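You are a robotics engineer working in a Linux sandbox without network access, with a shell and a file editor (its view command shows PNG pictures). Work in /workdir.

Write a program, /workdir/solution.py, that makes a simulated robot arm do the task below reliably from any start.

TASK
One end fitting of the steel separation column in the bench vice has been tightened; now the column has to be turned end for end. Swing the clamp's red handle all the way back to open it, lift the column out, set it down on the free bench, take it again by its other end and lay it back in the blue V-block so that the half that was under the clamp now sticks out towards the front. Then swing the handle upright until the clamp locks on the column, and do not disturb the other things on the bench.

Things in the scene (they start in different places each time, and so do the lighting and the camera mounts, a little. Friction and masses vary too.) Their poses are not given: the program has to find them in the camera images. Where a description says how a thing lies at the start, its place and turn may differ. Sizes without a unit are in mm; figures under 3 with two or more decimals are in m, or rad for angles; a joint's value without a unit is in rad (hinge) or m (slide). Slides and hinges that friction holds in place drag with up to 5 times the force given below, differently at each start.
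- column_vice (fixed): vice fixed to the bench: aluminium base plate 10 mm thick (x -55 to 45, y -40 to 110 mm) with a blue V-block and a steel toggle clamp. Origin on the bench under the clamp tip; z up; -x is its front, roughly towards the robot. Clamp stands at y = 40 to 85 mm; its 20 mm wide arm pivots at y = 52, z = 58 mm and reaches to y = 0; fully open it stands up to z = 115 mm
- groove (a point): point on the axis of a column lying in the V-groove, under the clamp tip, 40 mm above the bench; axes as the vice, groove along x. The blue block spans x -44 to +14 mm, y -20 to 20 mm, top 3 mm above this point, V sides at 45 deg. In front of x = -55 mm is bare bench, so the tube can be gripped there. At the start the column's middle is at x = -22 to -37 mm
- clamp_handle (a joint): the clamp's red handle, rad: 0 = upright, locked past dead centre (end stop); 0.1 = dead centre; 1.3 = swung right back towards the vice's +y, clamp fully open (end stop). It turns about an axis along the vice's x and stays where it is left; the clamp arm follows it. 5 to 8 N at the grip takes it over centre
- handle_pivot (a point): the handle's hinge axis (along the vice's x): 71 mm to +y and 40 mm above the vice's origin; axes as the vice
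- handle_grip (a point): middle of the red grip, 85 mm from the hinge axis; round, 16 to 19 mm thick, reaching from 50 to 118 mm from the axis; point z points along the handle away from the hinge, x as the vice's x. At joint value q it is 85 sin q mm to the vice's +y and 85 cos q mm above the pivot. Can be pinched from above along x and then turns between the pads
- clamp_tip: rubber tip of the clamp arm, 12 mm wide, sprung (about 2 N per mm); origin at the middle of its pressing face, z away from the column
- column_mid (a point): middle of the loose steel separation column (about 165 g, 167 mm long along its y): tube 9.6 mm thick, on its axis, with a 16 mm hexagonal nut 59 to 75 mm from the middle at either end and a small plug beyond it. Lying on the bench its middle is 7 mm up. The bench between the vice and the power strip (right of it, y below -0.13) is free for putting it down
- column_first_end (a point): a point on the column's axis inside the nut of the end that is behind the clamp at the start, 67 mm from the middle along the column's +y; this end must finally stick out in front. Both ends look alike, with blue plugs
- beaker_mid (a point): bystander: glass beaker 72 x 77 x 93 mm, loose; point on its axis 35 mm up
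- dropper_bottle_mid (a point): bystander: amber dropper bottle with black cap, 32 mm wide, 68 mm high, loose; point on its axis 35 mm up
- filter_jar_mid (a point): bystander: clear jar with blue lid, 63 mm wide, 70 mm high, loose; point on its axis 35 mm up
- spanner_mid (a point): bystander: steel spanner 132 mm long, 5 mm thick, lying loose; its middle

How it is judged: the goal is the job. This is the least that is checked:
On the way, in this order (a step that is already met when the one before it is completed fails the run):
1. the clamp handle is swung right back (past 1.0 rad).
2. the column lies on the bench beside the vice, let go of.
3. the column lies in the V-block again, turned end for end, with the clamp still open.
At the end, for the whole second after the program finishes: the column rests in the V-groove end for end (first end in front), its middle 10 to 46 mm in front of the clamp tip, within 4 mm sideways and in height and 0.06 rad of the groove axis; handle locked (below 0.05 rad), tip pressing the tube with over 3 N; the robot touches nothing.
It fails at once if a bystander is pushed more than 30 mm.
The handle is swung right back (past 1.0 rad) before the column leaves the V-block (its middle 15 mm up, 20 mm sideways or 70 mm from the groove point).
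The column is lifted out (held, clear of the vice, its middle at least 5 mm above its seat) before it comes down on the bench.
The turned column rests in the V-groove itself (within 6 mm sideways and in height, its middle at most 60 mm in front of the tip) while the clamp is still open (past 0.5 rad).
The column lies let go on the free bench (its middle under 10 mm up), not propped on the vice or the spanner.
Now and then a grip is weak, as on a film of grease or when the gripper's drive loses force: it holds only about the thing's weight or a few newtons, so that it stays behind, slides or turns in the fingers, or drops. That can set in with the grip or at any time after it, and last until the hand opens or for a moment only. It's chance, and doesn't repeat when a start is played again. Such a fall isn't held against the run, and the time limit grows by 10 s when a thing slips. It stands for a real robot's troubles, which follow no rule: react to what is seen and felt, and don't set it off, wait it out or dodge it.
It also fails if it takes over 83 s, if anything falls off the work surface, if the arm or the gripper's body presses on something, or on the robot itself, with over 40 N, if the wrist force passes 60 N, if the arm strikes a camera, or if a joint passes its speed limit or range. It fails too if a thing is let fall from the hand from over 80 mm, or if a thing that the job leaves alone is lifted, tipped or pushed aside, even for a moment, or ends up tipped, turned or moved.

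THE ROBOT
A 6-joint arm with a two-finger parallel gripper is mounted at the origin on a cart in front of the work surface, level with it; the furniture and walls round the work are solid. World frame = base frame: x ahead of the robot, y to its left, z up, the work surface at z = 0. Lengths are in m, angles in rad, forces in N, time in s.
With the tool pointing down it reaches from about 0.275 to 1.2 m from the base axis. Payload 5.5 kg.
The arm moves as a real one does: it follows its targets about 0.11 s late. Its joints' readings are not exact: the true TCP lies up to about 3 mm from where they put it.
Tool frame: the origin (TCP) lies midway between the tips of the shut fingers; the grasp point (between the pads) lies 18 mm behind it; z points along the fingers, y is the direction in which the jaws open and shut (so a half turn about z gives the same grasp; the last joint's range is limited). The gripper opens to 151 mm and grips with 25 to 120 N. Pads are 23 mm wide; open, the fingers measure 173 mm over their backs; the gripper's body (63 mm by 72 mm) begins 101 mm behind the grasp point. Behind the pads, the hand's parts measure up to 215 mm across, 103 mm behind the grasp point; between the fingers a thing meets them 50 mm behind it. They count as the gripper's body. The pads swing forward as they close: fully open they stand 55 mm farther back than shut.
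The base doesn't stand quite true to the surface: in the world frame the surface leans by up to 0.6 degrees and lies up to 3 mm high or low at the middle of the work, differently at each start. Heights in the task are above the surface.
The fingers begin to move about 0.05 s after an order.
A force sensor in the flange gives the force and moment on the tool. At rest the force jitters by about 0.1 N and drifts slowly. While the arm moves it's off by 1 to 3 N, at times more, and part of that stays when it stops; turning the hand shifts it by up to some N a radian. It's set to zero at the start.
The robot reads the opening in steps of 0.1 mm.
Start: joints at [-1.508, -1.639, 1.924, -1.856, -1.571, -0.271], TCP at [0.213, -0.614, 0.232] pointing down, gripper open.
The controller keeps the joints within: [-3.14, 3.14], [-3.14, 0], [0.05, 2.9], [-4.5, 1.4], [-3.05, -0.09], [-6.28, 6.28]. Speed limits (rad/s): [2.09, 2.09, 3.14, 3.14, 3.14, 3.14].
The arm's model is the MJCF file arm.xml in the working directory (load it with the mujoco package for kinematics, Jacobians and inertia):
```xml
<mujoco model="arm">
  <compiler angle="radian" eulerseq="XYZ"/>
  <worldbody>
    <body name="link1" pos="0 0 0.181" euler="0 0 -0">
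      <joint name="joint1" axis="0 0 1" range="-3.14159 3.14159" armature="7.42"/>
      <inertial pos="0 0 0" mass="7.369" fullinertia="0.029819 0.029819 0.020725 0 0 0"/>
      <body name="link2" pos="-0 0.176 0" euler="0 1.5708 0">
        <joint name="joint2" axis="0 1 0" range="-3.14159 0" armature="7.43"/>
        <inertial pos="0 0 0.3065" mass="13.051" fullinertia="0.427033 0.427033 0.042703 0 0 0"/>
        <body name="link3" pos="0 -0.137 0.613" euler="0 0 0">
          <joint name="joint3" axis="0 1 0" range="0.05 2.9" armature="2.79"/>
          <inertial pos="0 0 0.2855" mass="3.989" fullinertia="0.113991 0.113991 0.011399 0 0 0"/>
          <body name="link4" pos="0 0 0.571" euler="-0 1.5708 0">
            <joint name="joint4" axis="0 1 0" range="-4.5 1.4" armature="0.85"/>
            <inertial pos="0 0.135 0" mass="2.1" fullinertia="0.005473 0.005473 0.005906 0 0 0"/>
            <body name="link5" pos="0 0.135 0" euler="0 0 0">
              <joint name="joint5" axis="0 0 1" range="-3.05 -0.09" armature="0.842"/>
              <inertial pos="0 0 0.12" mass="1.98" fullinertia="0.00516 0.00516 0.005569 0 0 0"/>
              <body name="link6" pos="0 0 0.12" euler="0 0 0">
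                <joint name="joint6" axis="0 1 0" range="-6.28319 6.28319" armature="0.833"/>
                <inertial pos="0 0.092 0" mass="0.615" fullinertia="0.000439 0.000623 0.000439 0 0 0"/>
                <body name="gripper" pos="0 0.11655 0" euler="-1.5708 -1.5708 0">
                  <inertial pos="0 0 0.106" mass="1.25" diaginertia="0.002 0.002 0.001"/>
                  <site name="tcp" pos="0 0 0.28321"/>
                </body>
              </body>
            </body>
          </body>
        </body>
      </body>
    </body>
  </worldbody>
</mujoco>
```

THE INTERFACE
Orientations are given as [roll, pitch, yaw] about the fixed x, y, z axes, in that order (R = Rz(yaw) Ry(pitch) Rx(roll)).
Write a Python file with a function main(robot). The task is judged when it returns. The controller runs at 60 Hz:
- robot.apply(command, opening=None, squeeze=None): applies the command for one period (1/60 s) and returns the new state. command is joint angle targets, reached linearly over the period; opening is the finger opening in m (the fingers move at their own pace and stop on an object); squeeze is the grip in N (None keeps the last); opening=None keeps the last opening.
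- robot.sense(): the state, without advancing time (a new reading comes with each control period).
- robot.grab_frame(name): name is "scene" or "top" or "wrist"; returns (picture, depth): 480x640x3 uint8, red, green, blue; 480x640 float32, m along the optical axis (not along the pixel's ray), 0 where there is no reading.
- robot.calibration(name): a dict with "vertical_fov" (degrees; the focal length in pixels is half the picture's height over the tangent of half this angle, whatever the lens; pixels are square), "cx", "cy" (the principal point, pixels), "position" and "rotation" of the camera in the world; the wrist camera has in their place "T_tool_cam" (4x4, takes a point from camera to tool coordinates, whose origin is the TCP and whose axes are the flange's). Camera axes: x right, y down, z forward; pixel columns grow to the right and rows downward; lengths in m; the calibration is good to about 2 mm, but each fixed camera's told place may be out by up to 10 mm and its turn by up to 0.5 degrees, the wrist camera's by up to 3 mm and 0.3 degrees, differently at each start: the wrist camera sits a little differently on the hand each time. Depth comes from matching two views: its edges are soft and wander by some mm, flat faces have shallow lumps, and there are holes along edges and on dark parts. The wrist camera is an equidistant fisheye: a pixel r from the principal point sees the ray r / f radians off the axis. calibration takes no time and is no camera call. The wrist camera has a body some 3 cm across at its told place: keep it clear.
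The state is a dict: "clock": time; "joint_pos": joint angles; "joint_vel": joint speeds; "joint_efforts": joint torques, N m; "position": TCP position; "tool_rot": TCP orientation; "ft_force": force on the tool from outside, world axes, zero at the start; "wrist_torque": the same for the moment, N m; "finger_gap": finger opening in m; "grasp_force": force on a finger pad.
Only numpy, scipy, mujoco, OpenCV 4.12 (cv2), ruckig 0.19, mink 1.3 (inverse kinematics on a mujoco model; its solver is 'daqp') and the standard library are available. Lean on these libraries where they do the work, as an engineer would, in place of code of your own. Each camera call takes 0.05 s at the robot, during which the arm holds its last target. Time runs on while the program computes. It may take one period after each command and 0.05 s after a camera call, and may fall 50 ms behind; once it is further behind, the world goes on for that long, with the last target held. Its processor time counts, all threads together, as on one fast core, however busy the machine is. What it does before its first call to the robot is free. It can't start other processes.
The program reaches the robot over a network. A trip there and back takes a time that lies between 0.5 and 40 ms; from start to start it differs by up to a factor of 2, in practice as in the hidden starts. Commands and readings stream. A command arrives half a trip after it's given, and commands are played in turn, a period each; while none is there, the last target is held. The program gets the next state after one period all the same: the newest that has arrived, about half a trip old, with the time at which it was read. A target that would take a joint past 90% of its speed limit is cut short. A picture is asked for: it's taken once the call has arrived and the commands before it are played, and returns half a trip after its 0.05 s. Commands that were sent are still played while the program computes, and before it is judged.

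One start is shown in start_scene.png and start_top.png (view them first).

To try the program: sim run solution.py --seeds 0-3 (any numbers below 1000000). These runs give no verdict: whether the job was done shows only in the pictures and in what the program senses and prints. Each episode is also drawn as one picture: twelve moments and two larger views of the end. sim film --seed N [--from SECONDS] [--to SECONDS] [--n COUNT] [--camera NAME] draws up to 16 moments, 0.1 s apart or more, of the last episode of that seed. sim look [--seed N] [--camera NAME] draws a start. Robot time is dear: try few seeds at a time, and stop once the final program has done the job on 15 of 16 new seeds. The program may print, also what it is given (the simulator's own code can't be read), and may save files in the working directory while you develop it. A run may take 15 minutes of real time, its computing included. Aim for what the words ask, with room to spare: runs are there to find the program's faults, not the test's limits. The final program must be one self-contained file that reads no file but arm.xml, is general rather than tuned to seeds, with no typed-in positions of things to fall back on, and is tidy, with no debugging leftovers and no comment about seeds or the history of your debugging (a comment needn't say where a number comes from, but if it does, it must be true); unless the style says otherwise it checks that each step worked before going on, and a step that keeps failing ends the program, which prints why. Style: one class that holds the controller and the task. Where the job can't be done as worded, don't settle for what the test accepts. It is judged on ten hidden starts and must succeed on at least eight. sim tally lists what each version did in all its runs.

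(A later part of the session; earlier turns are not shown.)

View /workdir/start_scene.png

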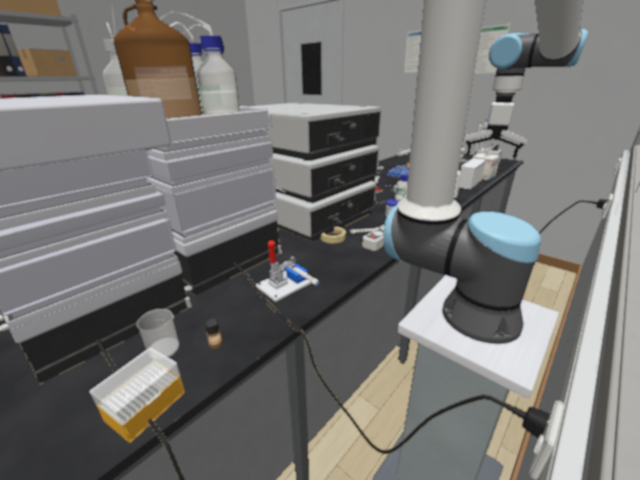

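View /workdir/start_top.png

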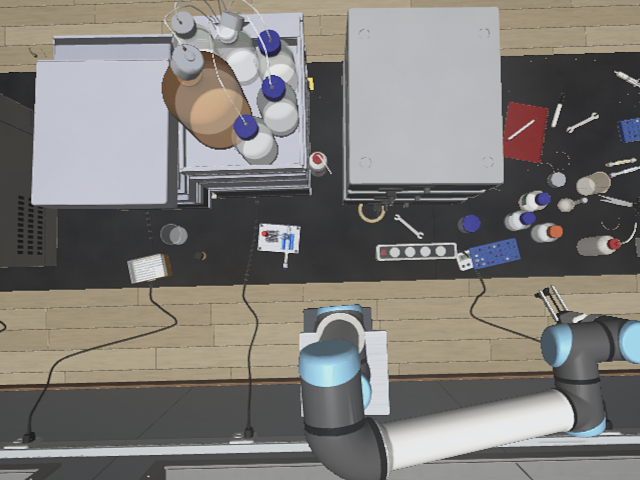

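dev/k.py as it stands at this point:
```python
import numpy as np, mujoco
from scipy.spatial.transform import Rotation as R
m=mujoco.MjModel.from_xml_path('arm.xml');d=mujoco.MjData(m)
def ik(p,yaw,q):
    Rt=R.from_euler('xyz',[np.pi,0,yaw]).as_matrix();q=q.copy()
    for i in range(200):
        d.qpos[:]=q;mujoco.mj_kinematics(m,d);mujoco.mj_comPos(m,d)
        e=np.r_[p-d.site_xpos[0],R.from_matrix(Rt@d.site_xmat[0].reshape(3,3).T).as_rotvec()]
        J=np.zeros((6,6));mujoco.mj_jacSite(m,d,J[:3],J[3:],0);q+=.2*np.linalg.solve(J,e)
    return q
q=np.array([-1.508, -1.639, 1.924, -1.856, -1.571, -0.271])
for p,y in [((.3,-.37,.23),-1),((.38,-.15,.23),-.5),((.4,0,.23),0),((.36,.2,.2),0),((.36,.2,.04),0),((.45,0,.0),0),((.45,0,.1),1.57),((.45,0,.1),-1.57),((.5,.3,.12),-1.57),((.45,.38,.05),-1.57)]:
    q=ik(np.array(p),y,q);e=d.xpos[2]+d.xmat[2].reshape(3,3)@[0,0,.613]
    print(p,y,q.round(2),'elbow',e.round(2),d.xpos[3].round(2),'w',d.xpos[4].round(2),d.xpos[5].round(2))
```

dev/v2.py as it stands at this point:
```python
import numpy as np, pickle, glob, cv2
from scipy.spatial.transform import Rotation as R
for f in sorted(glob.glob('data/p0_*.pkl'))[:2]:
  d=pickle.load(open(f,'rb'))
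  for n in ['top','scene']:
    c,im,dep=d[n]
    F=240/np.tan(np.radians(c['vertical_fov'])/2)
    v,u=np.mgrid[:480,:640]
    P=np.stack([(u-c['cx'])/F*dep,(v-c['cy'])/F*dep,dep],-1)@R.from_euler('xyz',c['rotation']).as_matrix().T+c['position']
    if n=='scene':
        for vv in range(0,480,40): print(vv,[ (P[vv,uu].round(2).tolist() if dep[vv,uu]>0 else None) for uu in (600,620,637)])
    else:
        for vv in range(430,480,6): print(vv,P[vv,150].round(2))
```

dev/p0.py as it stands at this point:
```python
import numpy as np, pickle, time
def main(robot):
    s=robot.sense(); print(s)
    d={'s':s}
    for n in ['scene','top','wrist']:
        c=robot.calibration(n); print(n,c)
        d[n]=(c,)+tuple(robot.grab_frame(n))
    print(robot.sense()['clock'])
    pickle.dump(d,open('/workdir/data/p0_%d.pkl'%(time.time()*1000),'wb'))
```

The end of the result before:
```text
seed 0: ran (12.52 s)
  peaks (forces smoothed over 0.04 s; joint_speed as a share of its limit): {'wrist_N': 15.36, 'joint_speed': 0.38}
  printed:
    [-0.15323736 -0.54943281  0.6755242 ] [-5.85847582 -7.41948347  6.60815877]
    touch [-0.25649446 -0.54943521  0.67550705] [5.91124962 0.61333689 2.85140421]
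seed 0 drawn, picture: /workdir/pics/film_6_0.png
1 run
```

```bash
cd /workdir; cat > dev/k.py <<'E'
import numpy as np, mujoco
from scipy.spatial.transform import Rotation as R
m=mujoco.MjModel.from_xml_path('arm.xml');d=mujoco.MjData(m)
def ik(p,tilt,q):
    Rt=(R.from_euler('y',tilt)*R.from_euler('x',np.pi)).as_matrix();q=q.copy()
    for i in range(60):
        d.qpos[:]=q;mujoco.mj_kinematics(m,d);mujoco.mj_comPos(m,d)
        e=np.r_[p-d.site_xpos[0],R.from_matrix(Rt@d.site_xmat[0].reshape(3,3).T).as_rotvec()]
        J=np.zeros((6,6));mujoco.mj_jacSite(m,d,J[:3],J[3:],0);q+=.4*np.linalg.solve(J,e)
    return q
q0=np.array([0,-1.9,2.3,-2,-1.57,0])
for tilt in (0,.15,.25):
 for z in (.005,.04,.09,.15,.2):
  print('tilt',tilt,'z',z, 'min x at y=-.4..+.3')
  row=[]
  for y in (-.4,-.3,-.2,-.1,0,.1,.15,.2,.3):
    for x in np.arange(.2,.6,.005):
        if np.hypot(x,y)<.3: continue
        ik(np.array([x,y,z]),tilt,q0);e=d.xpos[2]+d.xmat[2].reshape(3,3)@[0,0,.613]
        if min(e[0],d.xpos[3][0])>-.175: break
    row.append('%.3f'%x)
  print('   ',*row)
E
python dev/k.py
```

```text
tilt 0 z 0.005 min x at y=-.4..+.3
    0.200 0.200 0.225 0.335 0.400 0.405 0.395 0.385 0.350
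tilt 0 z 0.04 min x at y=-.4..+.3
    0.200 0.200 0.225 0.370 0.425 0.430 0.420 0.410 0.380
tilt 0 z 0.09 min x at y=-.4..+.3
    0.200 0.200 0.225 0.410 0.455 0.460 0.455 0.445 0.415
tilt 0 z 0.15 min x at y=-.4..+.3
    0.200 0.200 0.225 0.440 0.485 0.490 0.480 0.475 0.450
tilt 0 z 0.2 min x at y=-.4..+.3
    0.200 0.200 0.225 0.460 0.500 0.505 0.500 0.490 0.470
tilt 0.15 z 0.005 min x at y=-.4..+.3
    0.200 0.200 0.225 0.285 0.350 0.355 0.345 0.335 0.300
tilt 0.15 z 0.04 min x at y=-.4..+.3
    0.200 0.200 0.225 0.315 0.370 0.380 0.370 0.360 0.330
tilt 0.15 z 0.09 min x at y=-.4..+.3
    0.200 0.200 0.225 0.355 0.400 0.405 0.400 0.390 0.365
tilt 0.15 z 0.15 min x at y=-.4..+.3
    0.200 0.200 0.225 0.385 0.425 0.435 0.425 0.415 0.395
tilt 0.15 z 0.2 min x at y=-.4..+.3
    0.200 0.200 0.225 0.400 0.445 0.450 0.440 0.435 0.410
tilt 0.25 z 0.005 min x at y=-.4..+.3
    0.200 0.200 0.225 0.285 0.310 0.315 0.305 0.295 0.260
tilt 0.25 z 0.04 min x at y=-.4..+.3
    0.200 0.200 0.225 0.285 0.335 0.340 0.330 0.320 0.290
tilt 0.25 z 0.09 min x at y=-.4..+.3
    0.200 0.200 0.225 0.315 0.360 0.365 0.360 0.350 0.325
tilt 0.25 z 0.15 min x at y=-.4..+.3
    0.200 0.200 0.225 0.345 0.385 0.395 0.385 0.375 0.355
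tilt 0.25 z 0.2 min x at y=-.4..+.3
    0.200 0.200 0.225 0.360 0.405 0.410 0.400 0.395 0.370
```

```bash
cd /workdir; cat > dev/base.py <<'E'
import numpy as np, mujoco, cv2, pickle, time
from scipy.spatial.transform import Rotation as R
m=mujoco.MjModel.from_xml_path('arm.xml');d=mujoco.MjData(m)
def rot(pose):
    return cv2.Rodrigues(np.array([-pose[5],pose[4],0.]))[0]@cv2.Rodrigues(np.array([0,0,pose[3]]))[0]@np.diag([1.,-1,-1])
def ik(pose,q,n=3):
    q=q.copy();Rt=rot(pose)
    for i in range(n):
        d.qpos[:]=q;mujoco.mj_kinematics(m,d);mujoco.mj_comPos(m,d)
        e=np.r_[pose[:3]-d.site_xpos[0],cv2.Rodrigues(Rt@d.site_xmat[0].reshape(3,3).T)[0].ravel()]
        J=np.zeros((6,6));mujoco.mj_jacSite(m,d,J[:3],J[3:],0);q+=np.linalg.solve(J,e)
    return q
def elbow():
    return min((d.xpos[2]+d.xmat[2].reshape(3,3)@[0,0,.613])[0],d.xpos[3][0])
def main(robot):
    s=robot.sense(); q=s['joint_pos'].copy(); cur=np.r_[s['position'],s['tool_rot'][2],0,0]
    out=[]
    c=robot.calibration('top'); im,dep=robot.grab_frame('top'); out.append(('top',s,c,im,dep))
    F=240/np.tan(np.radians(c['vertical_fov'])/2); v,u=np.mgrid[:480,:640]
    P=np.stack([(u-c['cx'])/F*dep,(v-c['cy'])/F*dep,dep],-1)@R.from_euler('xyz',c['rotation']).as_matrix().T+c['position']
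    f=im.astype(float); near=(abs(P[...,0]-.48)<.12)&(abs(P[...,1]-.22)<.15)&(dep>0)
    red=np.median(P[near&(f[...,0]>1.8*f[...,1]+20)],0); blue=np.mean(P[near&(f[...,2]>1.5*f[...,0]+30)],0)
    dv=(red-blue)[:2]; yaw=np.arctan2(dv[1],dv[0])-np.arctan2(71,18); ex=np.array([np.cos(yaw),np.sin(yaw)]);ey=np.array([-ex[1],ex[0]])
    o=blue[:2]+.018*ex; print(red,blue,yaw,o)
    def go(b,T,op=None):
        nonlocal q,cur,s
        n=int(T*60);b=np.array(b,float);e=0
        for i in range(1,n+1):
            t=i/n; t=t**3*(10-15*t+6*t*t); q=ik(cur+(b-cur)*t,q);e=min(e,elbow()); assert e>-.192,e; s=robot.apply(q,opening=op)
        cur=b
        for i in range(20): s=robot.apply(q)
        print(b.round(3),round(e,3),s['ft_force'].round(2),(s['position']-b[:3]).round(4))
    def shot(n):
        out.append((n,robot.sense(),robot.calibration('wrist'),*robot.grab_frame('wrist')))
    go([.48,0,.06,-np.pi/2,0,0],2.5,0.); shot('bench0')
    go(cur,.3,.01);shot('bench10');go(cur,.3,.03);shot('bench30');go(cur,.3,.05);shot('bench50')
    go(cur,.5,0.)
    go([.48,0,.012,-np.pi/2,0,0],.8); f0=s['ft_force'].copy();log=[]
    while cur[2]>-.012:
        cur[2]-=.008/60;q=ik(cur,q);s=robot.apply(q);log.append([cur[2],s['position'][2],*(s['ft_force']-f0)])
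        if log[-1][-1]>3:break
    for i in range(20):
        s=robot.apply(q);log.append([cur[2],s['position'][2],*(s['ft_force']-f0)])
    np.set_printoptions(suppress=True);print((np.array(log)*[1000,1000,1,1,1]).round(2)[::3])
    go([.5,0.02,.18,-np.pi/2,0,0],1.2,.045)
    h=o+.071*ey
    go([*h,.18,yaw-np.pi/2,max(0,(.51-h[0])/.4),.1],1.5);shot('handle')
    g=o-.066*ex-.02*ey
    go([*g,.18,yaw,(.51-g[0])/.4,0],1.5);shot('colhi')
    go([*g,.08,yaw,(.48-g[0])/.4,0],1.);shot('col')
    pickle.dump(out,open('/workdir/data/b_%d.pkl'%(o[0]*1e4),'wb'))
E
sim run dev/base.py --seeds 0-1; cat > dev/v4.py <<'E'
import numpy as np, pickle, glob, cv2, sys
from scipy.spatial.transform import Rotation as R
def cloud(s,c,dep):
    F=240/np.tan(np.radians(c['vertical_fov'])/2)
    v,u=np.mgrid[:480,:640]; x=(u-c['cx'])/F;y=(v-c['cy'])/F;r=np.hypot(x,y);k=np.tan(r)/r
    P=np.stack([x*k*dep,y*k*dep,dep],-1); T=c['T_tool_cam']; Pt=P@T[:3,:3].T+T[:3,3]
    return Pt,Pt@R.from_euler('xyz',s['tool_rot']).as_matrix().T+s['position']
if __name__=='__main__':
  rows=[]
  for f in sorted(glob.glob('data/b_*.pkl')):
    o=pickle.load(open(f,'rb'));a=[];b=[]
    for n,s,c,im,dep in o:
        if n in('handle','colhi','col'):
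            P=cloud(s,c,dep)[1]
            h=cv2.applyColorMap((np.clip((P[...,2]+.01)/.08,0,1)*255).astype('u1'),cv2.COLORMAP_JET);h[dep==0]=0
            a.append(im[:380,:,::-1]);b.append(h[:380])
    rows+=[np.hstack(a),np.hstack(b)]
  cv2.imwrite('data/a.png',np.vstack(rows))
E
python dev/v4.py
```

View /workdir/data/a.png

```text
seed 0: ran (16.47 s)
  peaks (forces smoothed over 0.04 s; joint_speed as a share of its limit): {'wrist_N': 38.05, 'joint_speed': 0.69}
  printed:
    [0.52964452 0.26923636 0.14819035] [0.49242084 0.2063396  0.0491776 ] -0.2860945848214649 [0.5096892  0.20125987]
    [ 0.48   0.     0.06  -1.571  0.     0.   ] -0.149 [ 2.54 -1.23 -0.34] [ 0.  0. -0.]
    [ 0.48   0.     0.06  -1.571  0.     0.   ] -0.124 [ 2.58 -1.16 -0.43] [ 0. -0. -0.]
    [ 0.48   0.     0.06  -1.571  0.     0.   ] -0.124 [ 2.85 -1.27 -0.47] [ 0.  0. -0.]
    [ 0.48   0.     0.06  -1.571  0.     0.   ] -0.124 [ 2.7  -1.05 -0.43] [0. 0. 0.]
    [ 0.48   0.     0.06  -1.571  0.     0.   ] -0.124 [ 2.56 -1.23 -0.45] [0. 0. 0.]
    [ 0.48   0.     0.012 -1.571  0.     0.   ] -0.124 [ 1.77 -0.19 -0.23] [-0.  0. -0.]
    [[ 11.87  12.     0.13   0.18   0.13]
     [ 11.47  11.97   0.37  -0.24   0.12]
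     [ 11.07  11.8    0.44   0.12   0.11]
     [ 10.67  11.48  -0.05   0.27   0.43]
     [ 10.27  11.1    0.13   0.37   0.44]
     [  9.87  10.71   0.64   0.49   0.17]
     [  9.47  10.31   0.93   0.12   0.13]
     [  9.07   9.91   0.54  -0.4   -0.26]
     [  8.67   9.5    0.83  -0.69   0.1 ]
     [  8.27   9.11   0.77  -0.71  -0.02]
     [  7.87   8.7    1.13  -0.6   -0.21]
     [  7.47   8.31   1.21  -0.27   0.07]
     [  7.07   7.9    1.39  -0.29  -0.04]
     [  6.67   7.51   1.1   -0.18   0.01]
     [  6.27   7.1    0.91  -0.17   0.11]
     [  5.87   6.7    1.17   0.21  -0.1 ]
     [  5.47   6.3    1.34   0.3   -0.52]
     [  5.07   5.9    1.02  -0.07   0.3 ]
     [  4.67   5.5    1.09  -0.42   0.45]
     [  4.27   5.1    1.42   0.05  -0.04]
     [  3.87   4.7    0.91  -0.54   0.11]
     [  3.47   4.3    0.83  -0.54   0.21]
     [  3.07   3.9    1.24  -0.05   0.28]
     [  2.67   3.51   1.08  -0.34   0.02]
     [  2.53   3.27  -7.86   2.98  21.74]
     [  2.53   3.22 -13.75   4.88  33.09]
     [  2.53   3.21 -15.33   5.12  34.68]
     [  2.53   3.21 -15.37   4.82  34.67]
     [  2.53   3.22 -15.58   5.25  34.58]
     [  2.53   3.22 -15.52   4.9   34.49]
     [  2.53   3.22 -15.35   4.99  34.37]]
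    [ 0.5    0.02   0.18  -1.571  0.     0.   ] -0.17 [ 2.08 -1.63 -0.1 ] [ 0. -0.  0.]
    [ 0.53   0.269  0.18  -1.857  0.     0.1  ] -0.17 [ 4.13 -2.45 -0.75] [ 0.  0. -0.]
    [ 0.441  0.201  0.18  -0.286  0.173  0.   ] -0.149 [-7.73 -1.49  0.78] [ 0. -0.  0.]
    [ 0.441  0.201  0.08  -0.286  0.098  0.   ] -0.149 [-7.6  -2.15  0.75] [-0.  0. -0.]
seed 1: ran (16.84 s)
  peaks (forces smoothed over 0.04 s; joint_speed as a share of its limit): {'wrist_N': 46.07, 'joint_speed': 0.72}
  printed:
    [0.41758145 0.32303419 0.13868643] [0.41962248 0.25290117 0.03877052] 0.2773838470263039 [0.43693443 0.2578303 ]
    [ 0.48   0.     0.06  -1.571  0.     0.   ] -0.149 [-1.82 -0.52 -0.2 ] [ 0.  0. -0.]
    [ 0.48   0.     0.06  -1.571  0.     0.   ] -0.124 [-2.02 -0.42 -0.54] [ 0. -0. -0.]
    [ 0.48   0.     0.06  -1.571  0.     0.   ] -0.124 [-1.92 -0.28 -0.57] [ 0. -0. -0.]
    [ 0.48   0.     0.06  -1.571  0.     0.   ] -0.124 [-1.96 -0.47 -0.33] [ 0.  0. -0.]
    [ 0.48   0.     0.06  -1.571  0.     0.   ] -0.124 [-1.62 -0.18 -0.16] [ 0. -0.  0.]
    [ 0.48   0.     0.012 -1.571  0.     0.   ] -0.124 [-1.2  -0.1   0.51] [-0.  0. -0.]
    [[ 11.87  12.     0.16  -0.05   0.2 ]
     [ 11.47  11.98   0.04  -0.11   0.05]
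     [ 11.07  11.84  -0.47   0.01   0.31]
     [ 10.67  11.54  -0.32  -0.15  -0.16]
     [ 10.27  11.17  -0.23  -0.01   0.07]
     [  9.87  10.77  -0.32  -0.62  -0.05]
     [  9.47  10.37  -0.58  -0.59   0.36]
     [  9.07   9.97  -0.64  -0.64   0.48]
     [  8.67   9.57  -0.8   -0.69   0.  ]
     [  8.27   9.17  -0.69  -0.63   0.19]
     [  7.87   8.77  -1.01  -0.34   0.35]
     [  7.47   8.37  -1.    -0.31   0.06]
     [  7.07   7.97  -0.8   -0.03  -0.4 ]
     [  6.67   7.57  -0.13  -0.73  -0.06]
     [  6.27   7.17  -0.02  -0.33   0.39]
     [  5.87   6.77   0.09  -0.44   0.6 ]
     [  5.47   6.37  -0.12  -0.42   0.8 ]
     [  5.07   5.97   0.05  -0.45   0.2 ]
     [  4.67   5.57  -0.31  -0.76   0.07]
     [  4.27   5.17   0.63  -0.94   0.27]
     [  3.87   4.77   0.4   -0.73   0.46]
     [  3.47   4.37  -0.03  -0.25   0.33]
     [  3.07   3.97  -0.08  -0.57   0.65]
     [  2.67   3.57   0.37  -0.34   0.39]
     [  2.27   3.17   0.21   0.03  -0.2 ]
     [  1.87   2.77  -0.37  -0.28  -0.11]
     [  1.47   2.37  -0.36  -0.69   0.1 ]
     [  1.07   1.97  -0.55  -0.76   0.62]
     [  0.67   1.57  -0.27  -0.37   0.3 ]
     [  0.27   1.17  -1.09  -0.26   2.74]
     [  0.13   1.01 -11.78   3.83  26.63]
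     [  0.13   0.95 -18.19   5.95  39.11]
     [  0.13   0.94 -19.84   6.41  41.63]
     [  0.13   0.94 -20.17   6.54  41.75]
     [  0.13   0.95 -20.09   6.43  41.34]
     [  0.13   0.94 -19.77   6.12  41.3 ]
     [  0.13   0.94 -20.08   6.12  41.34]]
    [ 0.5    0.02   0.18  -1.571  0.     0.   ] -0.17 [-1.03 -0.89 -0.02] [ 0. -0.  0.]
    [ 0.417  0.326  0.18  -1.293  0.231  0.1  ] -0.173 [ 1.32 -0.29 -0.48] [ 0.  0. -0.]
    [0.379 0.221 0.18  0.277 0.328 0.   ] -0.144 [ 2.82  8.79 -2.27] [ 0. -0. -0.]
    [0.379 0.221 0.08  0.277 0.253 0.   ] -0.144 [ 2.44  7.75 -1.48] [-0.  0. -0.]
seed 0 drawn, picture: /workdir/pics/film_8_0.png
seed 1 drawn, picture: /workdir/pics/film_8_1.png
2 run
```

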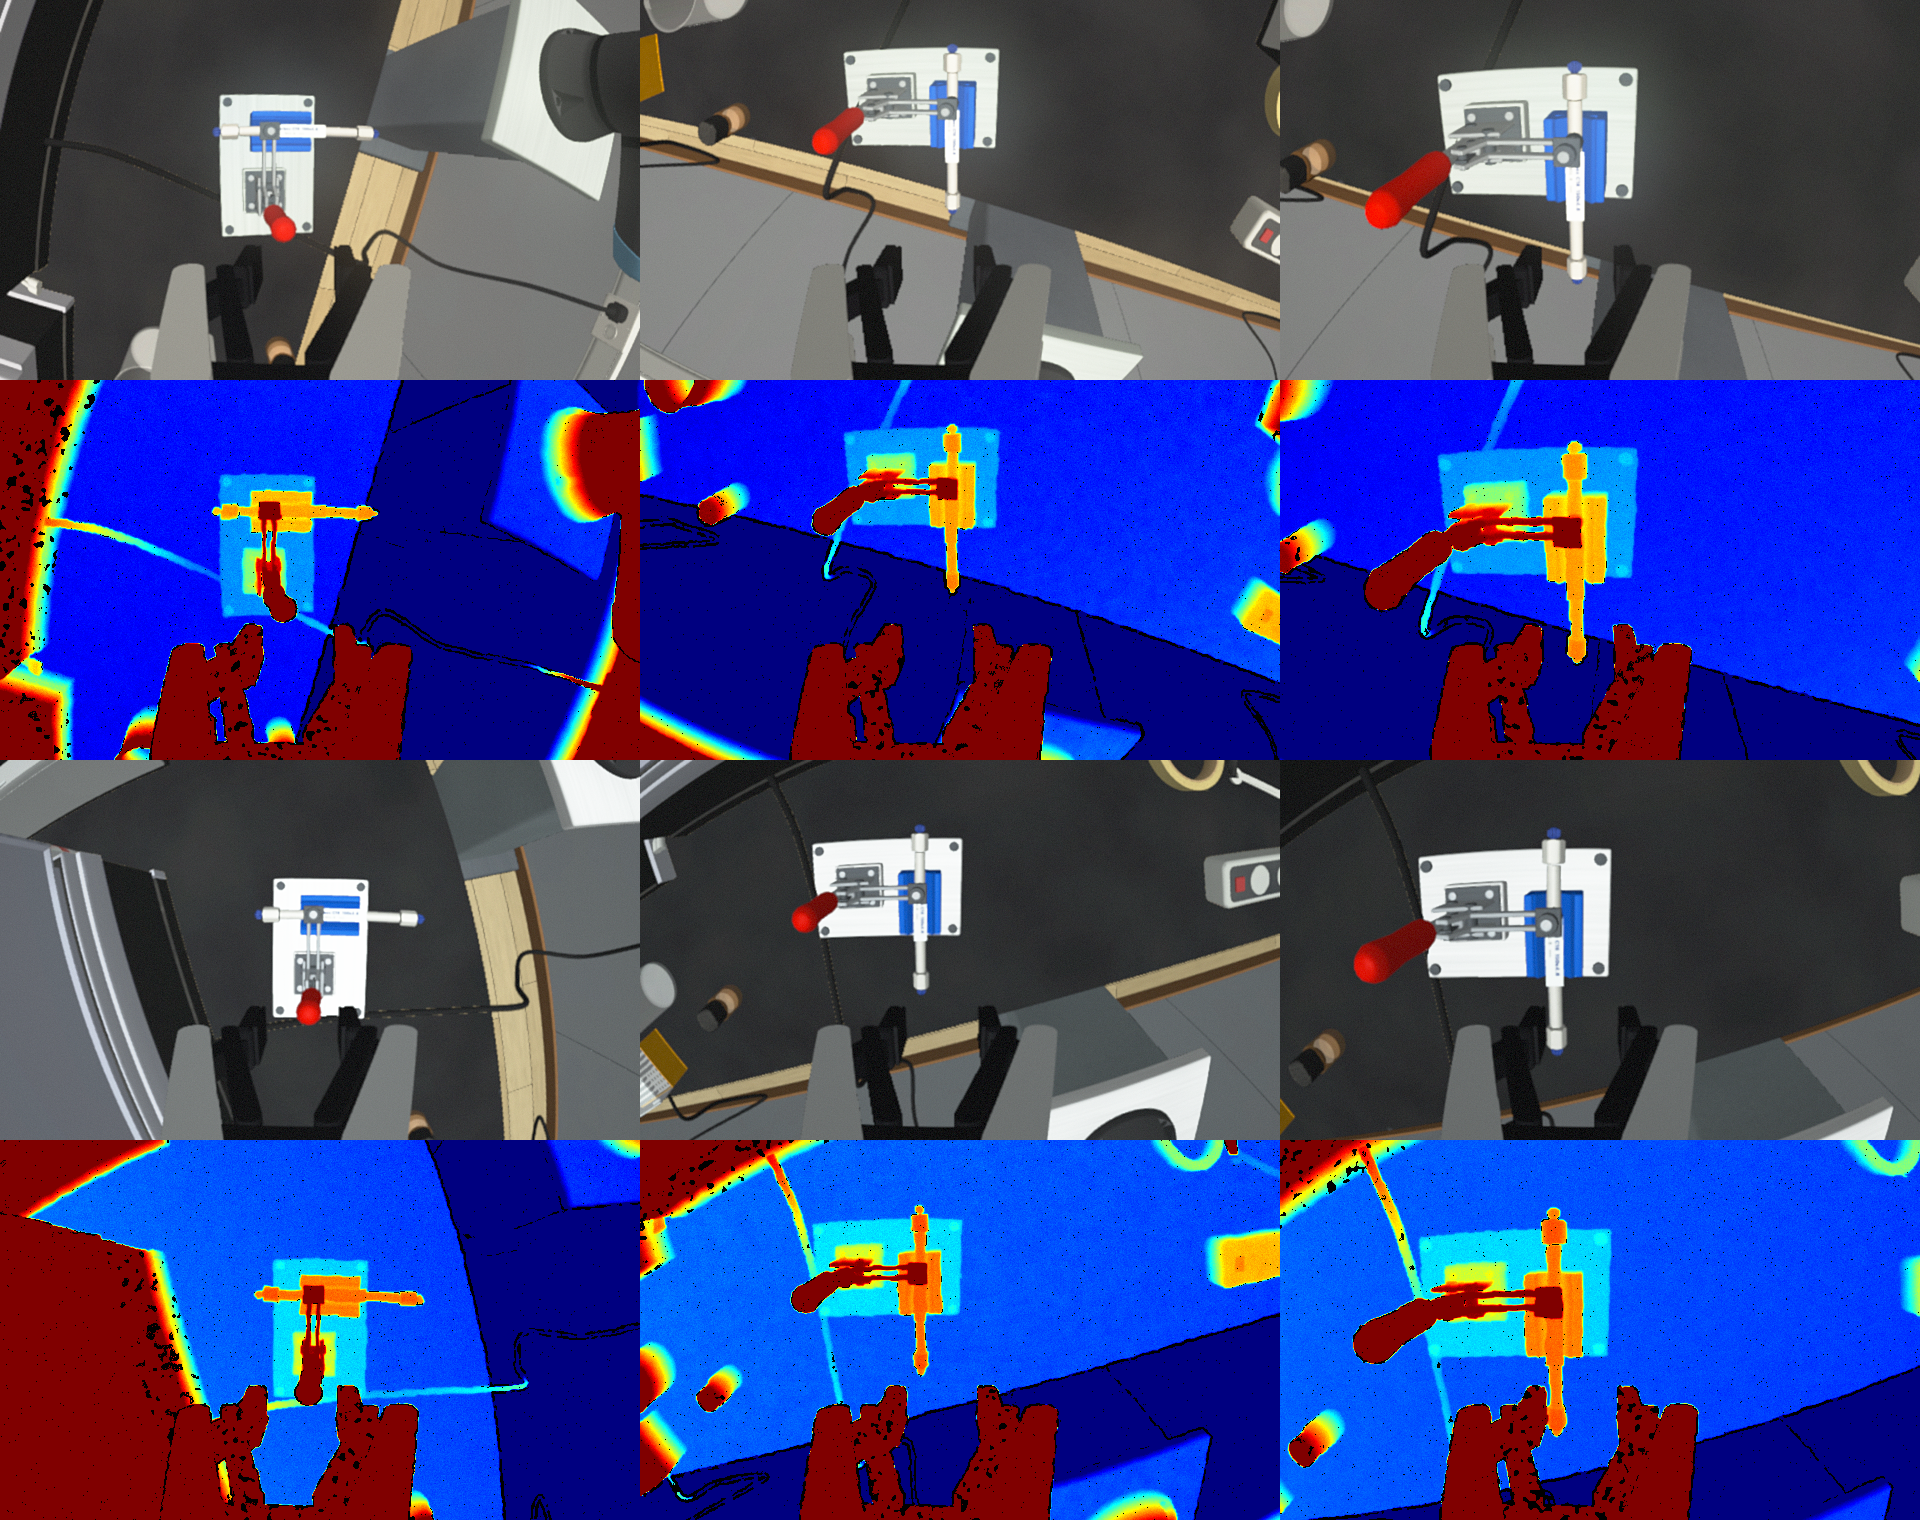

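```bash
cd /workdir; cat > dev/v5.py <<'E'
import sys; sys.path.insert(0,'dev')
from v4 import *
rows=[];crops=[]
for f in sorted(glob.glob('data/b_*.pkl')):
    o=pickle.load(open(f,'rb'));row=[];cr=[]
    for n,s,c,im,dep in o[1:]:
        Pt,P=cloud(s,c,dep)
        m=(dep>0)&(abs(P[...,2])<.008)&(im.max(-1)<90)&(np.hypot(P[...,0]-.47,P[...,1]-.1)<.2)&(P[...,0]>.36)
        Q=P[m]
        for i in range(3):
            A=np.c_[Q[:,0]-.48,Q[:,1],np.ones(len(Q))];w=np.linalg.lstsq(A,Q[:,2],rcond=None)[0];r=Q[:,2]-A@w;Q=Q[abs(r)<2.5*r.std()]
        print(f,n,(w*1000).round(2),round(r.std()*1000,2),s['finger_gap'])
        if n.startswith('bench'):
            m=(dep>0)&(Pt[...,2]<.02)&(abs(Pt[...,1])<.1);Q=Pt[m];C=im[m][:,::-1]
            I=np.full((420,640,3),(255,220,200),'u1')
            for a,ox in ((1,200),(0,520)):
                j=(Q[:,a]*2500+ox).astype(int);i=(Q[:,2]*2500+380).astype(int);k=(i>=0)&(i<420)&(j>=0)&(j<640);I[i[k],j[k]]=C[k]
                cv2.line(I,(ox,0),(ox,420),(0,0,255))
            for z in range(380,0,-50):cv2.line(I,(0,z),(640,z),(0,160,0))
            row.append(I)
            cr.append(cv2.resize(im[220:325,220:380,::-1],None,fx=4,fy=4,interpolation=cv2.INTER_NEAREST)*2)
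    rows.append(np.hstack(row[:1]+row[2:]));rows.append(np.hstack(cr[:1]+cr[2:]))
cv2.imwrite('data/a.png',np.vstack(rows))
E
python dev/v5.py
```

View /workdir/data/a.png

```text
data/b_4369.pkl bench0 [-5.5  -4.07  0.79] 0.66 0.0
data/b_4369.pkl bench10 [-5.53 -4.22  0.79] 0.67 0.010003999999999999
data/b_4369.pkl bench30 [-5.53 -4.14  0.8 ] 0.66 0.030012
data/b_4369.pkl bench50 [-5.52 -4.14  0.8 ] 0.66 0.05002
data/b_4369.pkl handle [-1.44 -4.45  2.05] 0.83 0.045018
data/b_4369.pkl colhi [-5.89 -7.24  3.27] 0.82 0.045018
data/b_4369.pkl col [-6.34 -6.49  2.83] 0.71 0.045018
data/b_5096.pkl bench0 [5.63 1.41 4.62] 0.65 -0.0
data/b_5096.pkl bench10 [5.59 1.43 4.64] 0.65 0.010003999999999999
data/b_5096.pkl bench30 [5.54 1.49 4.63] 0.66 0.030012
data/b_5096.pkl bench50 [5.55 1.6  4.64] 0.65 0.05002
data/b_5096.pkl handle [8.62 1.54 5.72] 0.73 0.045018
data/b_5096.pkl colhi [2.86 3.12 6.15] 0.72 0.045018
data/b_5096.pkl col [3.5  4.55 5.31] 0.7 0.045018
```

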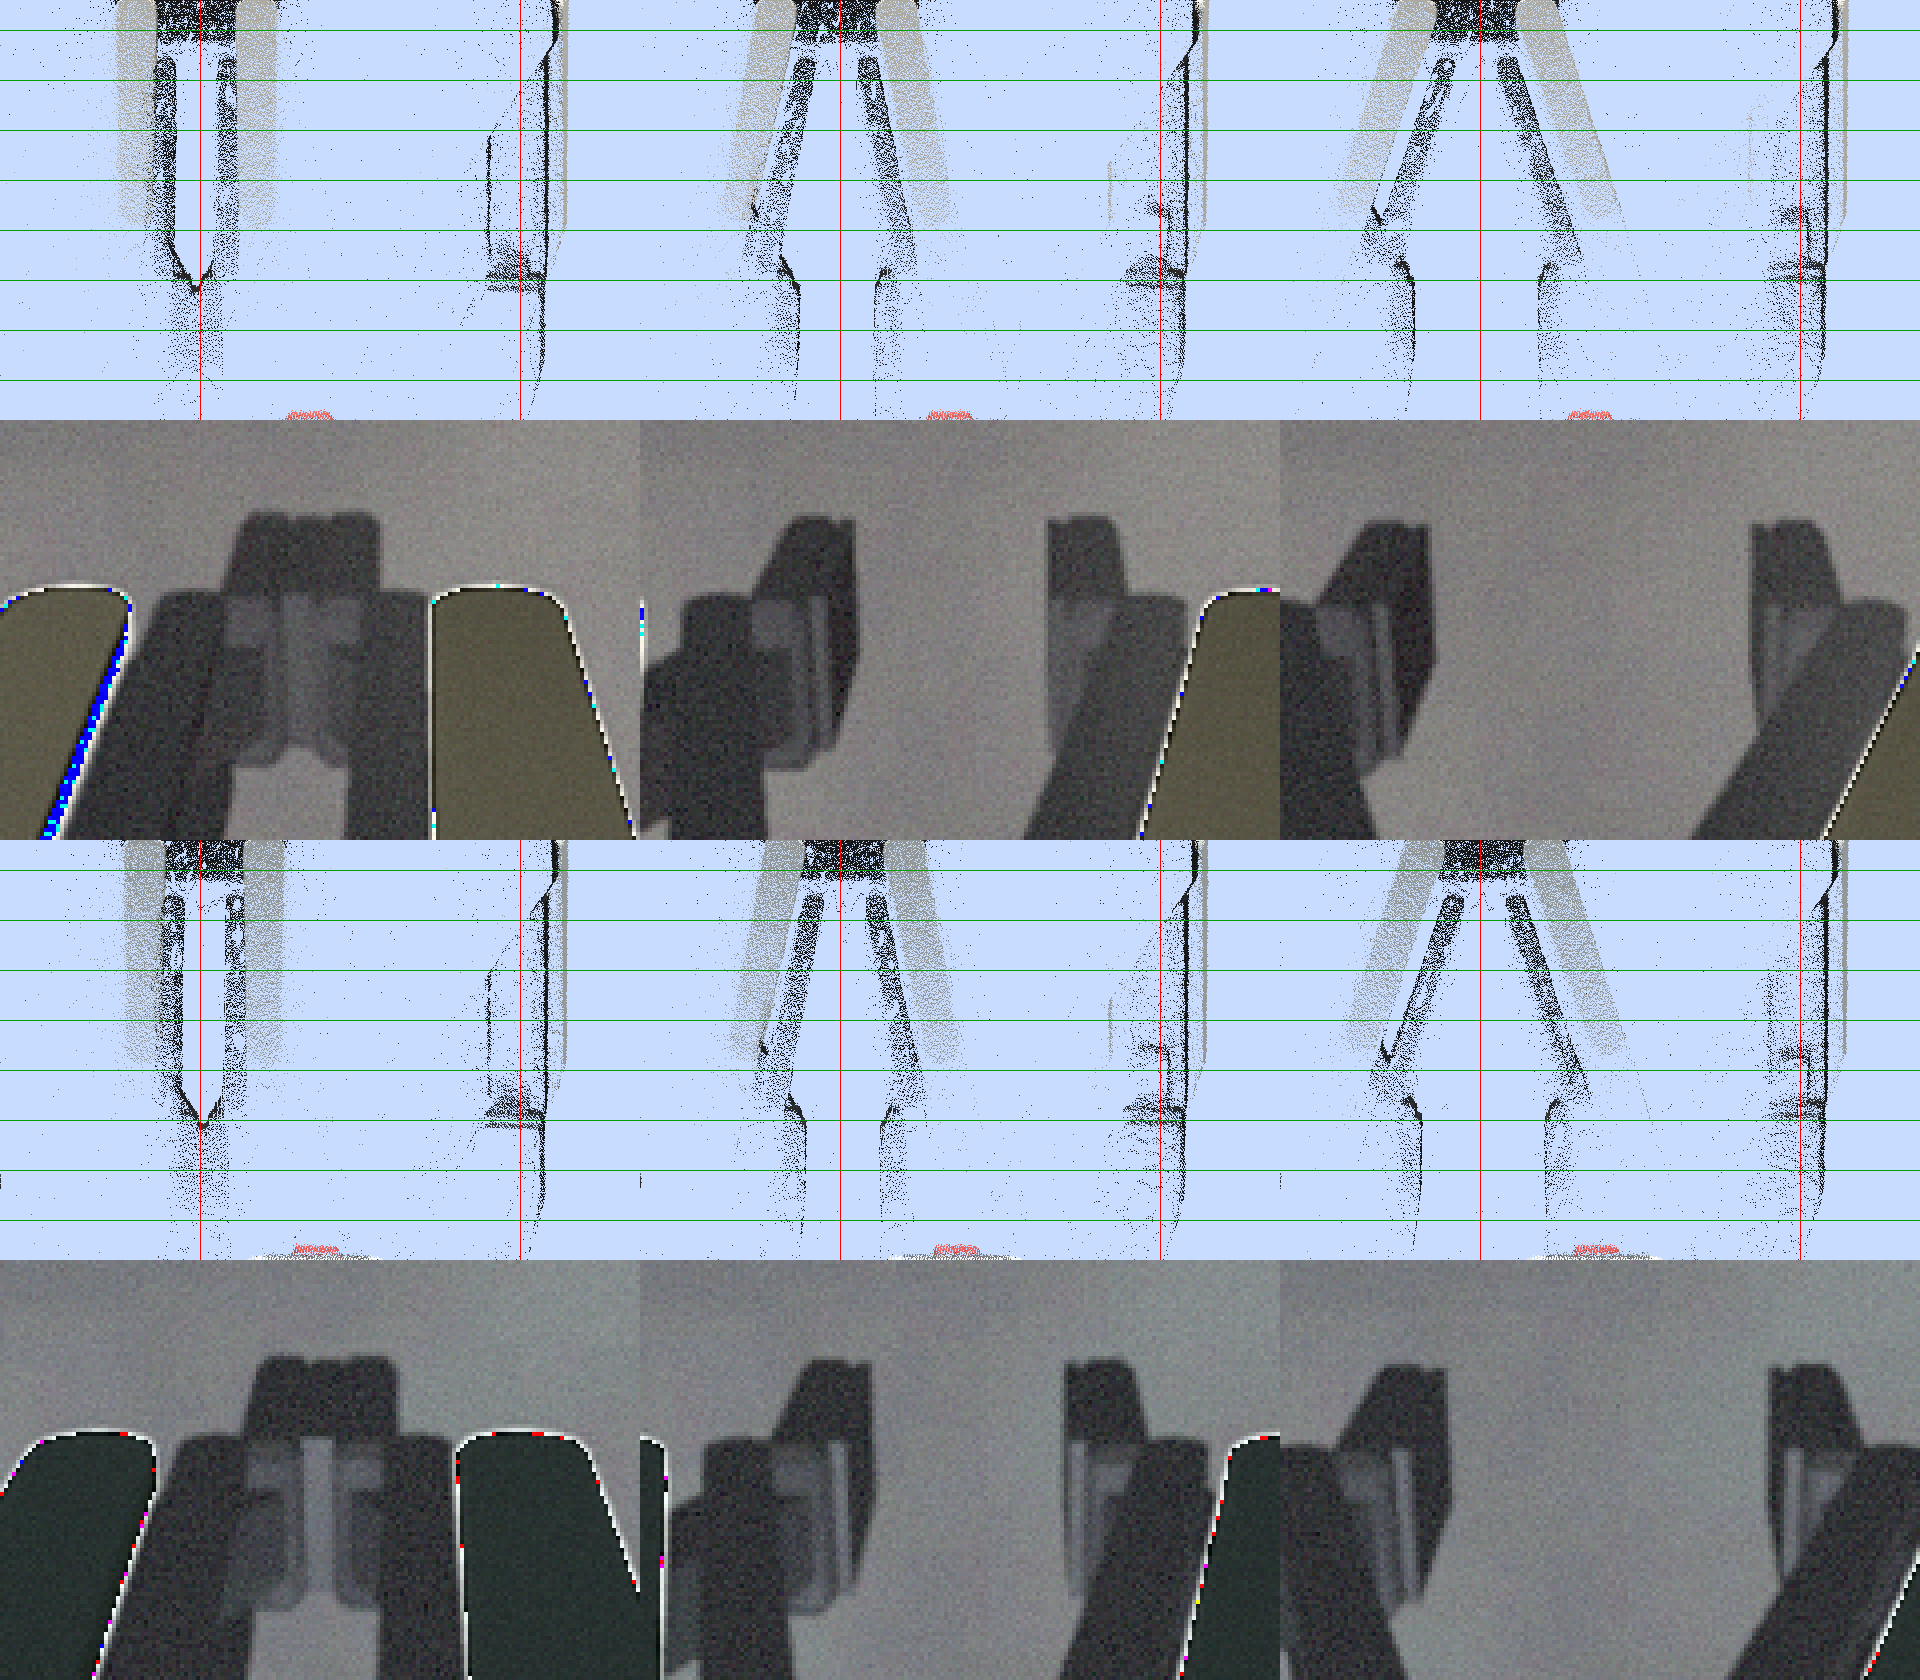

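```bash
cd /workdir; rm data/p0_*; sed -i "s/s=robot.sense(); print(s)/s=robot.sense()/; s/; print(n,c)//; s/    print(robot.sense.*//; s/\['scene','top','wrist'\]/['top']/; s/time.time()\*1000/c['position'][0]*1e6/; s/    pickle.dump/    print(int(c['position'][0]*1e6)); pickle.dump/" dev/p0.py; sim run dev/p0.py --seeds 4-23 | grep -A2 ^seed | grep -v -e peaks -e '--' | head -3; cat > dev/v6.py <<'E'
import numpy as np, pickle, glob, cv2
from scipy.spatial.transform import Rotation as R
o=[]
for f in sorted(glob.glob('data/p0_*.pkl')):
    c,im,dep=pickle.load(open(f,'rb'))['top']
    F=240/np.tan(np.radians(c['vertical_fov'])/2); v,u=np.mgrid[:480,:640]
    P=np.stack([(u-c['cx'])/F*dep,(v-c['cy'])/F*dep,dep],-1)@R.from_euler('xyz',c['rotation']).as_matrix().T+c['position']
    g=im.astype(float); near=(abs(P[...,0]-.48)<.12)&(abs(P[...,1]-.24)<.17)&(dep>0)
    r=near&(g[...,0]>1.8*g[...,1]+20);b=near&(g[...,2]>1.5*g[...,0]+30)
    red=np.median(P[r],0); blue=np.mean(P[b],0)
    dv=(red-blue)[:2]; yaw=np.arctan2(dv[1],dv[0])-np.arctan2(71,18); ex=np.array([np.cos(yaw),np.sin(yaw)])
    print(f[8:14],(blue[:2]+.018*ex).round(3),round(yaw,2),r.sum(),b.sum(),red[2].round(3),blue[2].round(3),np.hypot(*dv).round(3),g[r].mean(0).round(),g[b].mean(0).round())
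    o.append(im[170:300,140:480,::-1])
cv2.imwrite('data/a.png',np.vstack([np.hstack(o[i:i+4]) for i in range(0,20,4)]))
E
python dev/v6.py
```

View /workdir/data/a.png

```text
seed 4: ran (1.35 s)
  printed:
seed 5: ran (1.35 s)
376297 [0.491 0.259] -0.23 12 90 0.132 0.032 0.07 [120.  35.  32.] [ 61. 102. 180.]
386126 [0.438 0.252] 0.26 15 97 0.147 0.042 0.07 [161.  44.  41.] [ 66. 110. 195.]
386582 [0.46  0.255] -0.15 13 93 0.142 0.038 0.072 [138.  39.  37.] [ 65. 109. 187.]
386911 [0.493 0.167] -0.24 17 95 0.137 0.038 0.074 [149.  42.  40.] [ 57.  98. 185.]
390440 [0.498 0.202] -0.06 19 102 0.138 0.047 0.076 [179.  52.  49.] [ 66. 111. 202.]
392089 [0.501 0.292] -0.23 14 91 0.146 0.04 0.074 [167.  55.  53.] [ 62.  96. 170.]
393566 [0.457 0.323] -0.3 18 99 0.141 0.038 0.068 [147.  42.  39.] [ 69. 117. 200.]
396160 [0.509 0.259] -0.18 21 91 0.137 0.039 0.074 [147.  44.  42.] [ 62. 107. 196.]
397587 [0.46  0.299] -0.26 18 98 0.131 0.044 0.078 [189.  64.  60.] [ 77. 121. 207.]
399233 [0.486 0.272] 0.17 23 90 0.132 0.047 0.074 [163.  48.  44.] [ 58.  97. 169.]
403902 [0.559 0.136] 0.19 12 90 0.151 0.045 0.072 [154.  43.  41.] [ 65. 104. 183.]
407899 [0.52  0.325] -0.15 25 105 0.142 0.038 0.073 [162.  47.  44.] [ 65. 112. 201.]
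409305 [0.448 0.203] -0.04 13 93 0.152 0.041 0.072 [172.  54.  52.] [ 60.  94. 158.]
411346 [0.475 0.195] -0.02 14 90 0.149 0.044 0.075 [173.  58.  55.] [ 65. 100. 176.]
414742 [0.515 0.148] 0.06 13 85 0.152 0.046 0.071 [171.  49.  46.] [ 50.  89. 168.]
418946 [0.474 0.218] -0.21 16 89 0.147 0.044 0.072 [169.  57.  55.] [ 75. 114. 193.]
424925 [0.507 0.171] 0.12 14 98 0.139 0.044 0.074 [179.  55.  52.] [ 71. 115. 194.]
428281 [0.462 0.28 ] -0.16 22 102 0.142 0.043 0.074 [163.  46.  44.] [ 64. 111. 190.]
428913 [0.514 0.28 ] -0.12 20 94 0.135 0.047 0.077 [177.  59.  57.] [ 66. 108. 189.]
433118 [0.497 0.202] -0.25 12 86 0.16 0.049 0.072 [174.  57.  55.] [ 64. 103. 177.]
```

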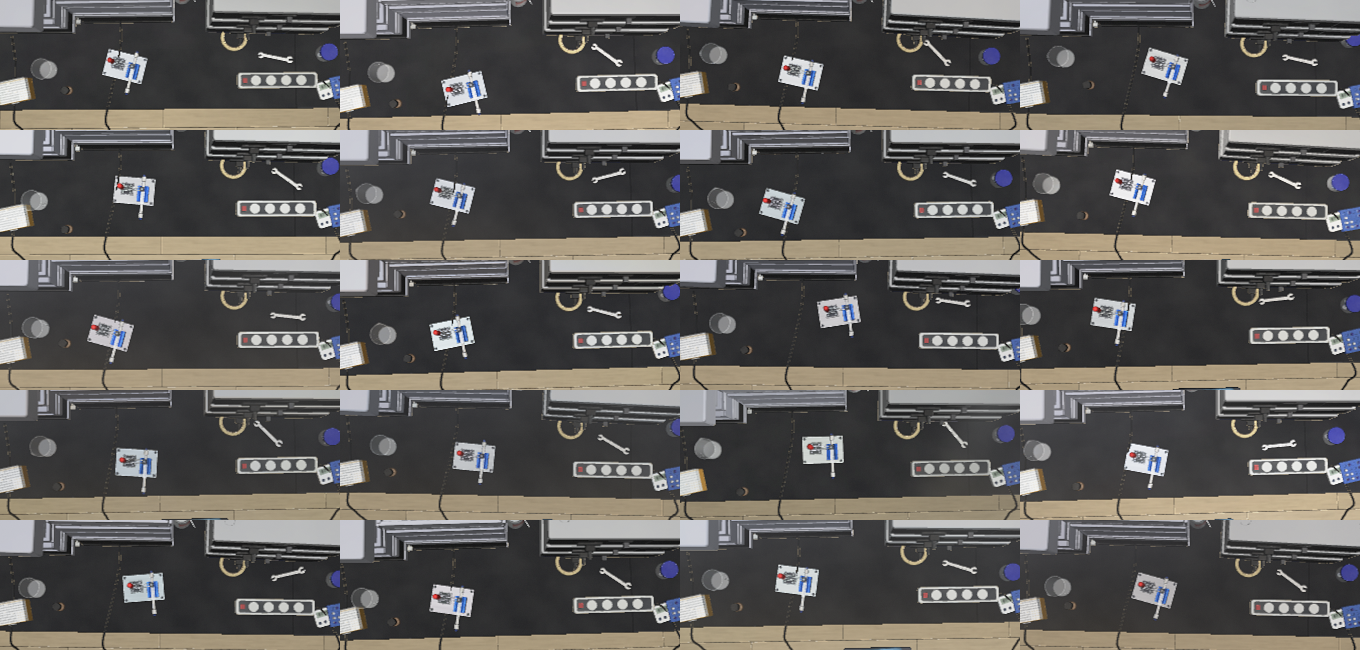

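```bash
cd /workdir; cat > dev/p0.py <<'E'
import numpy as np, pickle, time
def main(robot):
    d={}
    for n in ['scene','top']:
        c=robot.calibration(n)
        d[n]=(c,)+tuple(robot.grab_frame(n))
    k=int(c['position'][0]*1e6);print(k)
    pickle.dump(d,open('/workdir/data/q0_%d.pkl'%k,'wb'))
E
sim run dev/p0.py --seeds 4-23 | grep -v -e peaks -e printed | paste - - | awk '{printf "%s%s ", $2,$6}'; cat > dev/v7.py <<'E'
import numpy as np, pickle, glob, cv2
from scipy.spatial.transform import Rotation as R
ims=[]
for f in sorted(glob.glob('data/q0_*.pkl')):
  d=pickle.load(open(f,'rb')); row=[]
  for n in d:
    c,im,dep=d[n]
    F=240/np.tan(np.radians(c['vertical_fov'])/2); v,u=np.mgrid[:480,:640]
    P=np.stack([(u-c['cx'])/F*dep,(v-c['cy'])/F*dep,dep],-1)@R.from_euler('xyz',c['rotation']).as_matrix().T+c['position']
    g=im.astype(float); near=(abs(P[...,0]-.48)<.14)&(abs(P[...,1]-.26)<.19)&(dep>0)&(P[...,2]<.18)
    r=near&(g[...,0]>1.8*g[...,1]+20)
    m=(dep>0)&(abs(P[...,1]-.55)<.08)&(abs(P[...,0]-.6)<.1)&(P[...,2]>.13)&(P[...,2]<.5)
    row+=[r.sum(),np.median(P[r],0).round(3),np.percentile(P[m,0],5).round(3)]
    if '407899' in f:
      for y0,y1 in((.35,.42),(.46,.55),(-.1,-.03)):
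        I=np.zeros((600,400,3),'u1');m=(dep>0)&(P[...,1]>y0)&(P[...,1]<y1)
        j=((P[m,0]-.4)*1000).astype(int);i=(590-P[m,2]*1000).astype(int);k=(i>=0)&(i<600)&(j>=0)&(j<400);I[i[k],j[k]]=255
        for x in range(0,400,50):cv2.line(I,(x,0),(x,600),(0,120,0))
        ims.append(I[:,:320])
  print(f[8:14],*row)
cv2.imwrite('data/a.png',np.hstack(ims))
E
python dev/v7.py
```

View /workdir/data/a.png

```text
4:428281 5:393566 6:411346 7:407899 8:399233 9:403902 10:418946 11:386911 12:386582 13:428913 14:386126 15:397587 16:390440 17:409305 18:376297 19:392089 20:414742 21:433118 22:424925 23:396160 run 376297 121 [0.5   0.32  0.121] 0.557 10 [0.504 0.327 0.139] 0.563
386126 145 [0.42  0.324 0.122] 0.558 17 [0.421 0.321 0.14 ] 0.555
386582 141 [0.464 0.321 0.123] 0.556 16 [0.47  0.324 0.141] 0.561
386911 101 [0.517 0.239 0.118] 0.557 17 [0.51  0.236 0.136] 0.549
390440 117 [0.508 0.291 0.113] 0.564 20 [0.503 0.275 0.141] 0.556
392089 131 [0.503 0.361 0.125] 0.556 16 [0.518 0.362 0.137] 0.565
393566 151 [0.474 0.398 0.132] 0.567 24 [0.477 0.391 0.133] 0.567
396160 134 [0.507 0.339 0.127] 0.552 22 [0.522 0.328 0.135] 0.566
397587 143 [0.468 0.362 0.117] 0.555 9 [0.477 0.368 0.153] 0.564
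399233 127 [0.472 0.35  0.134] 0.566 17 [0.473 0.34  0.147] 0.565
403902 83 [0.528 0.21  0.125] 0.559 15 [0.547 0.205 0.14 ] 0.577
407899 136 [0.521 0.402 0.132] 0.554 26 [0.532 0.394 0.143] 0.558
409305 118 [0.464 0.278 0.128] 0.568 13 [0.45  0.273 0.152] 0.555
411346 93 [0.485 0.282 0.129] 0.572 13 [0.478 0.268 0.151] 0.563
414742 88 [0.511 0.225 0.135] 0.557 17 [0.511 0.217 0.147] 0.556
418946 112 [0.483 0.29  0.133] 0.564 19 [0.488 0.289 0.14 ] 0.567
424925 87 [0.488 0.256 0.118] 0.555 17 [0.499 0.242 0.14 ] 0.564
428281 117 [0.467 0.353 0.132] 0.561 22 [0.473 0.35  0.143] 0.564
428913 146 [0.5   0.347 0.127] 0.56 15 [0.521 0.352 0.149] 0.579
433118 87 [0.496 0.262 0.131] 0.562 13 [0.514 0.27  0.15 ] 0.579
```

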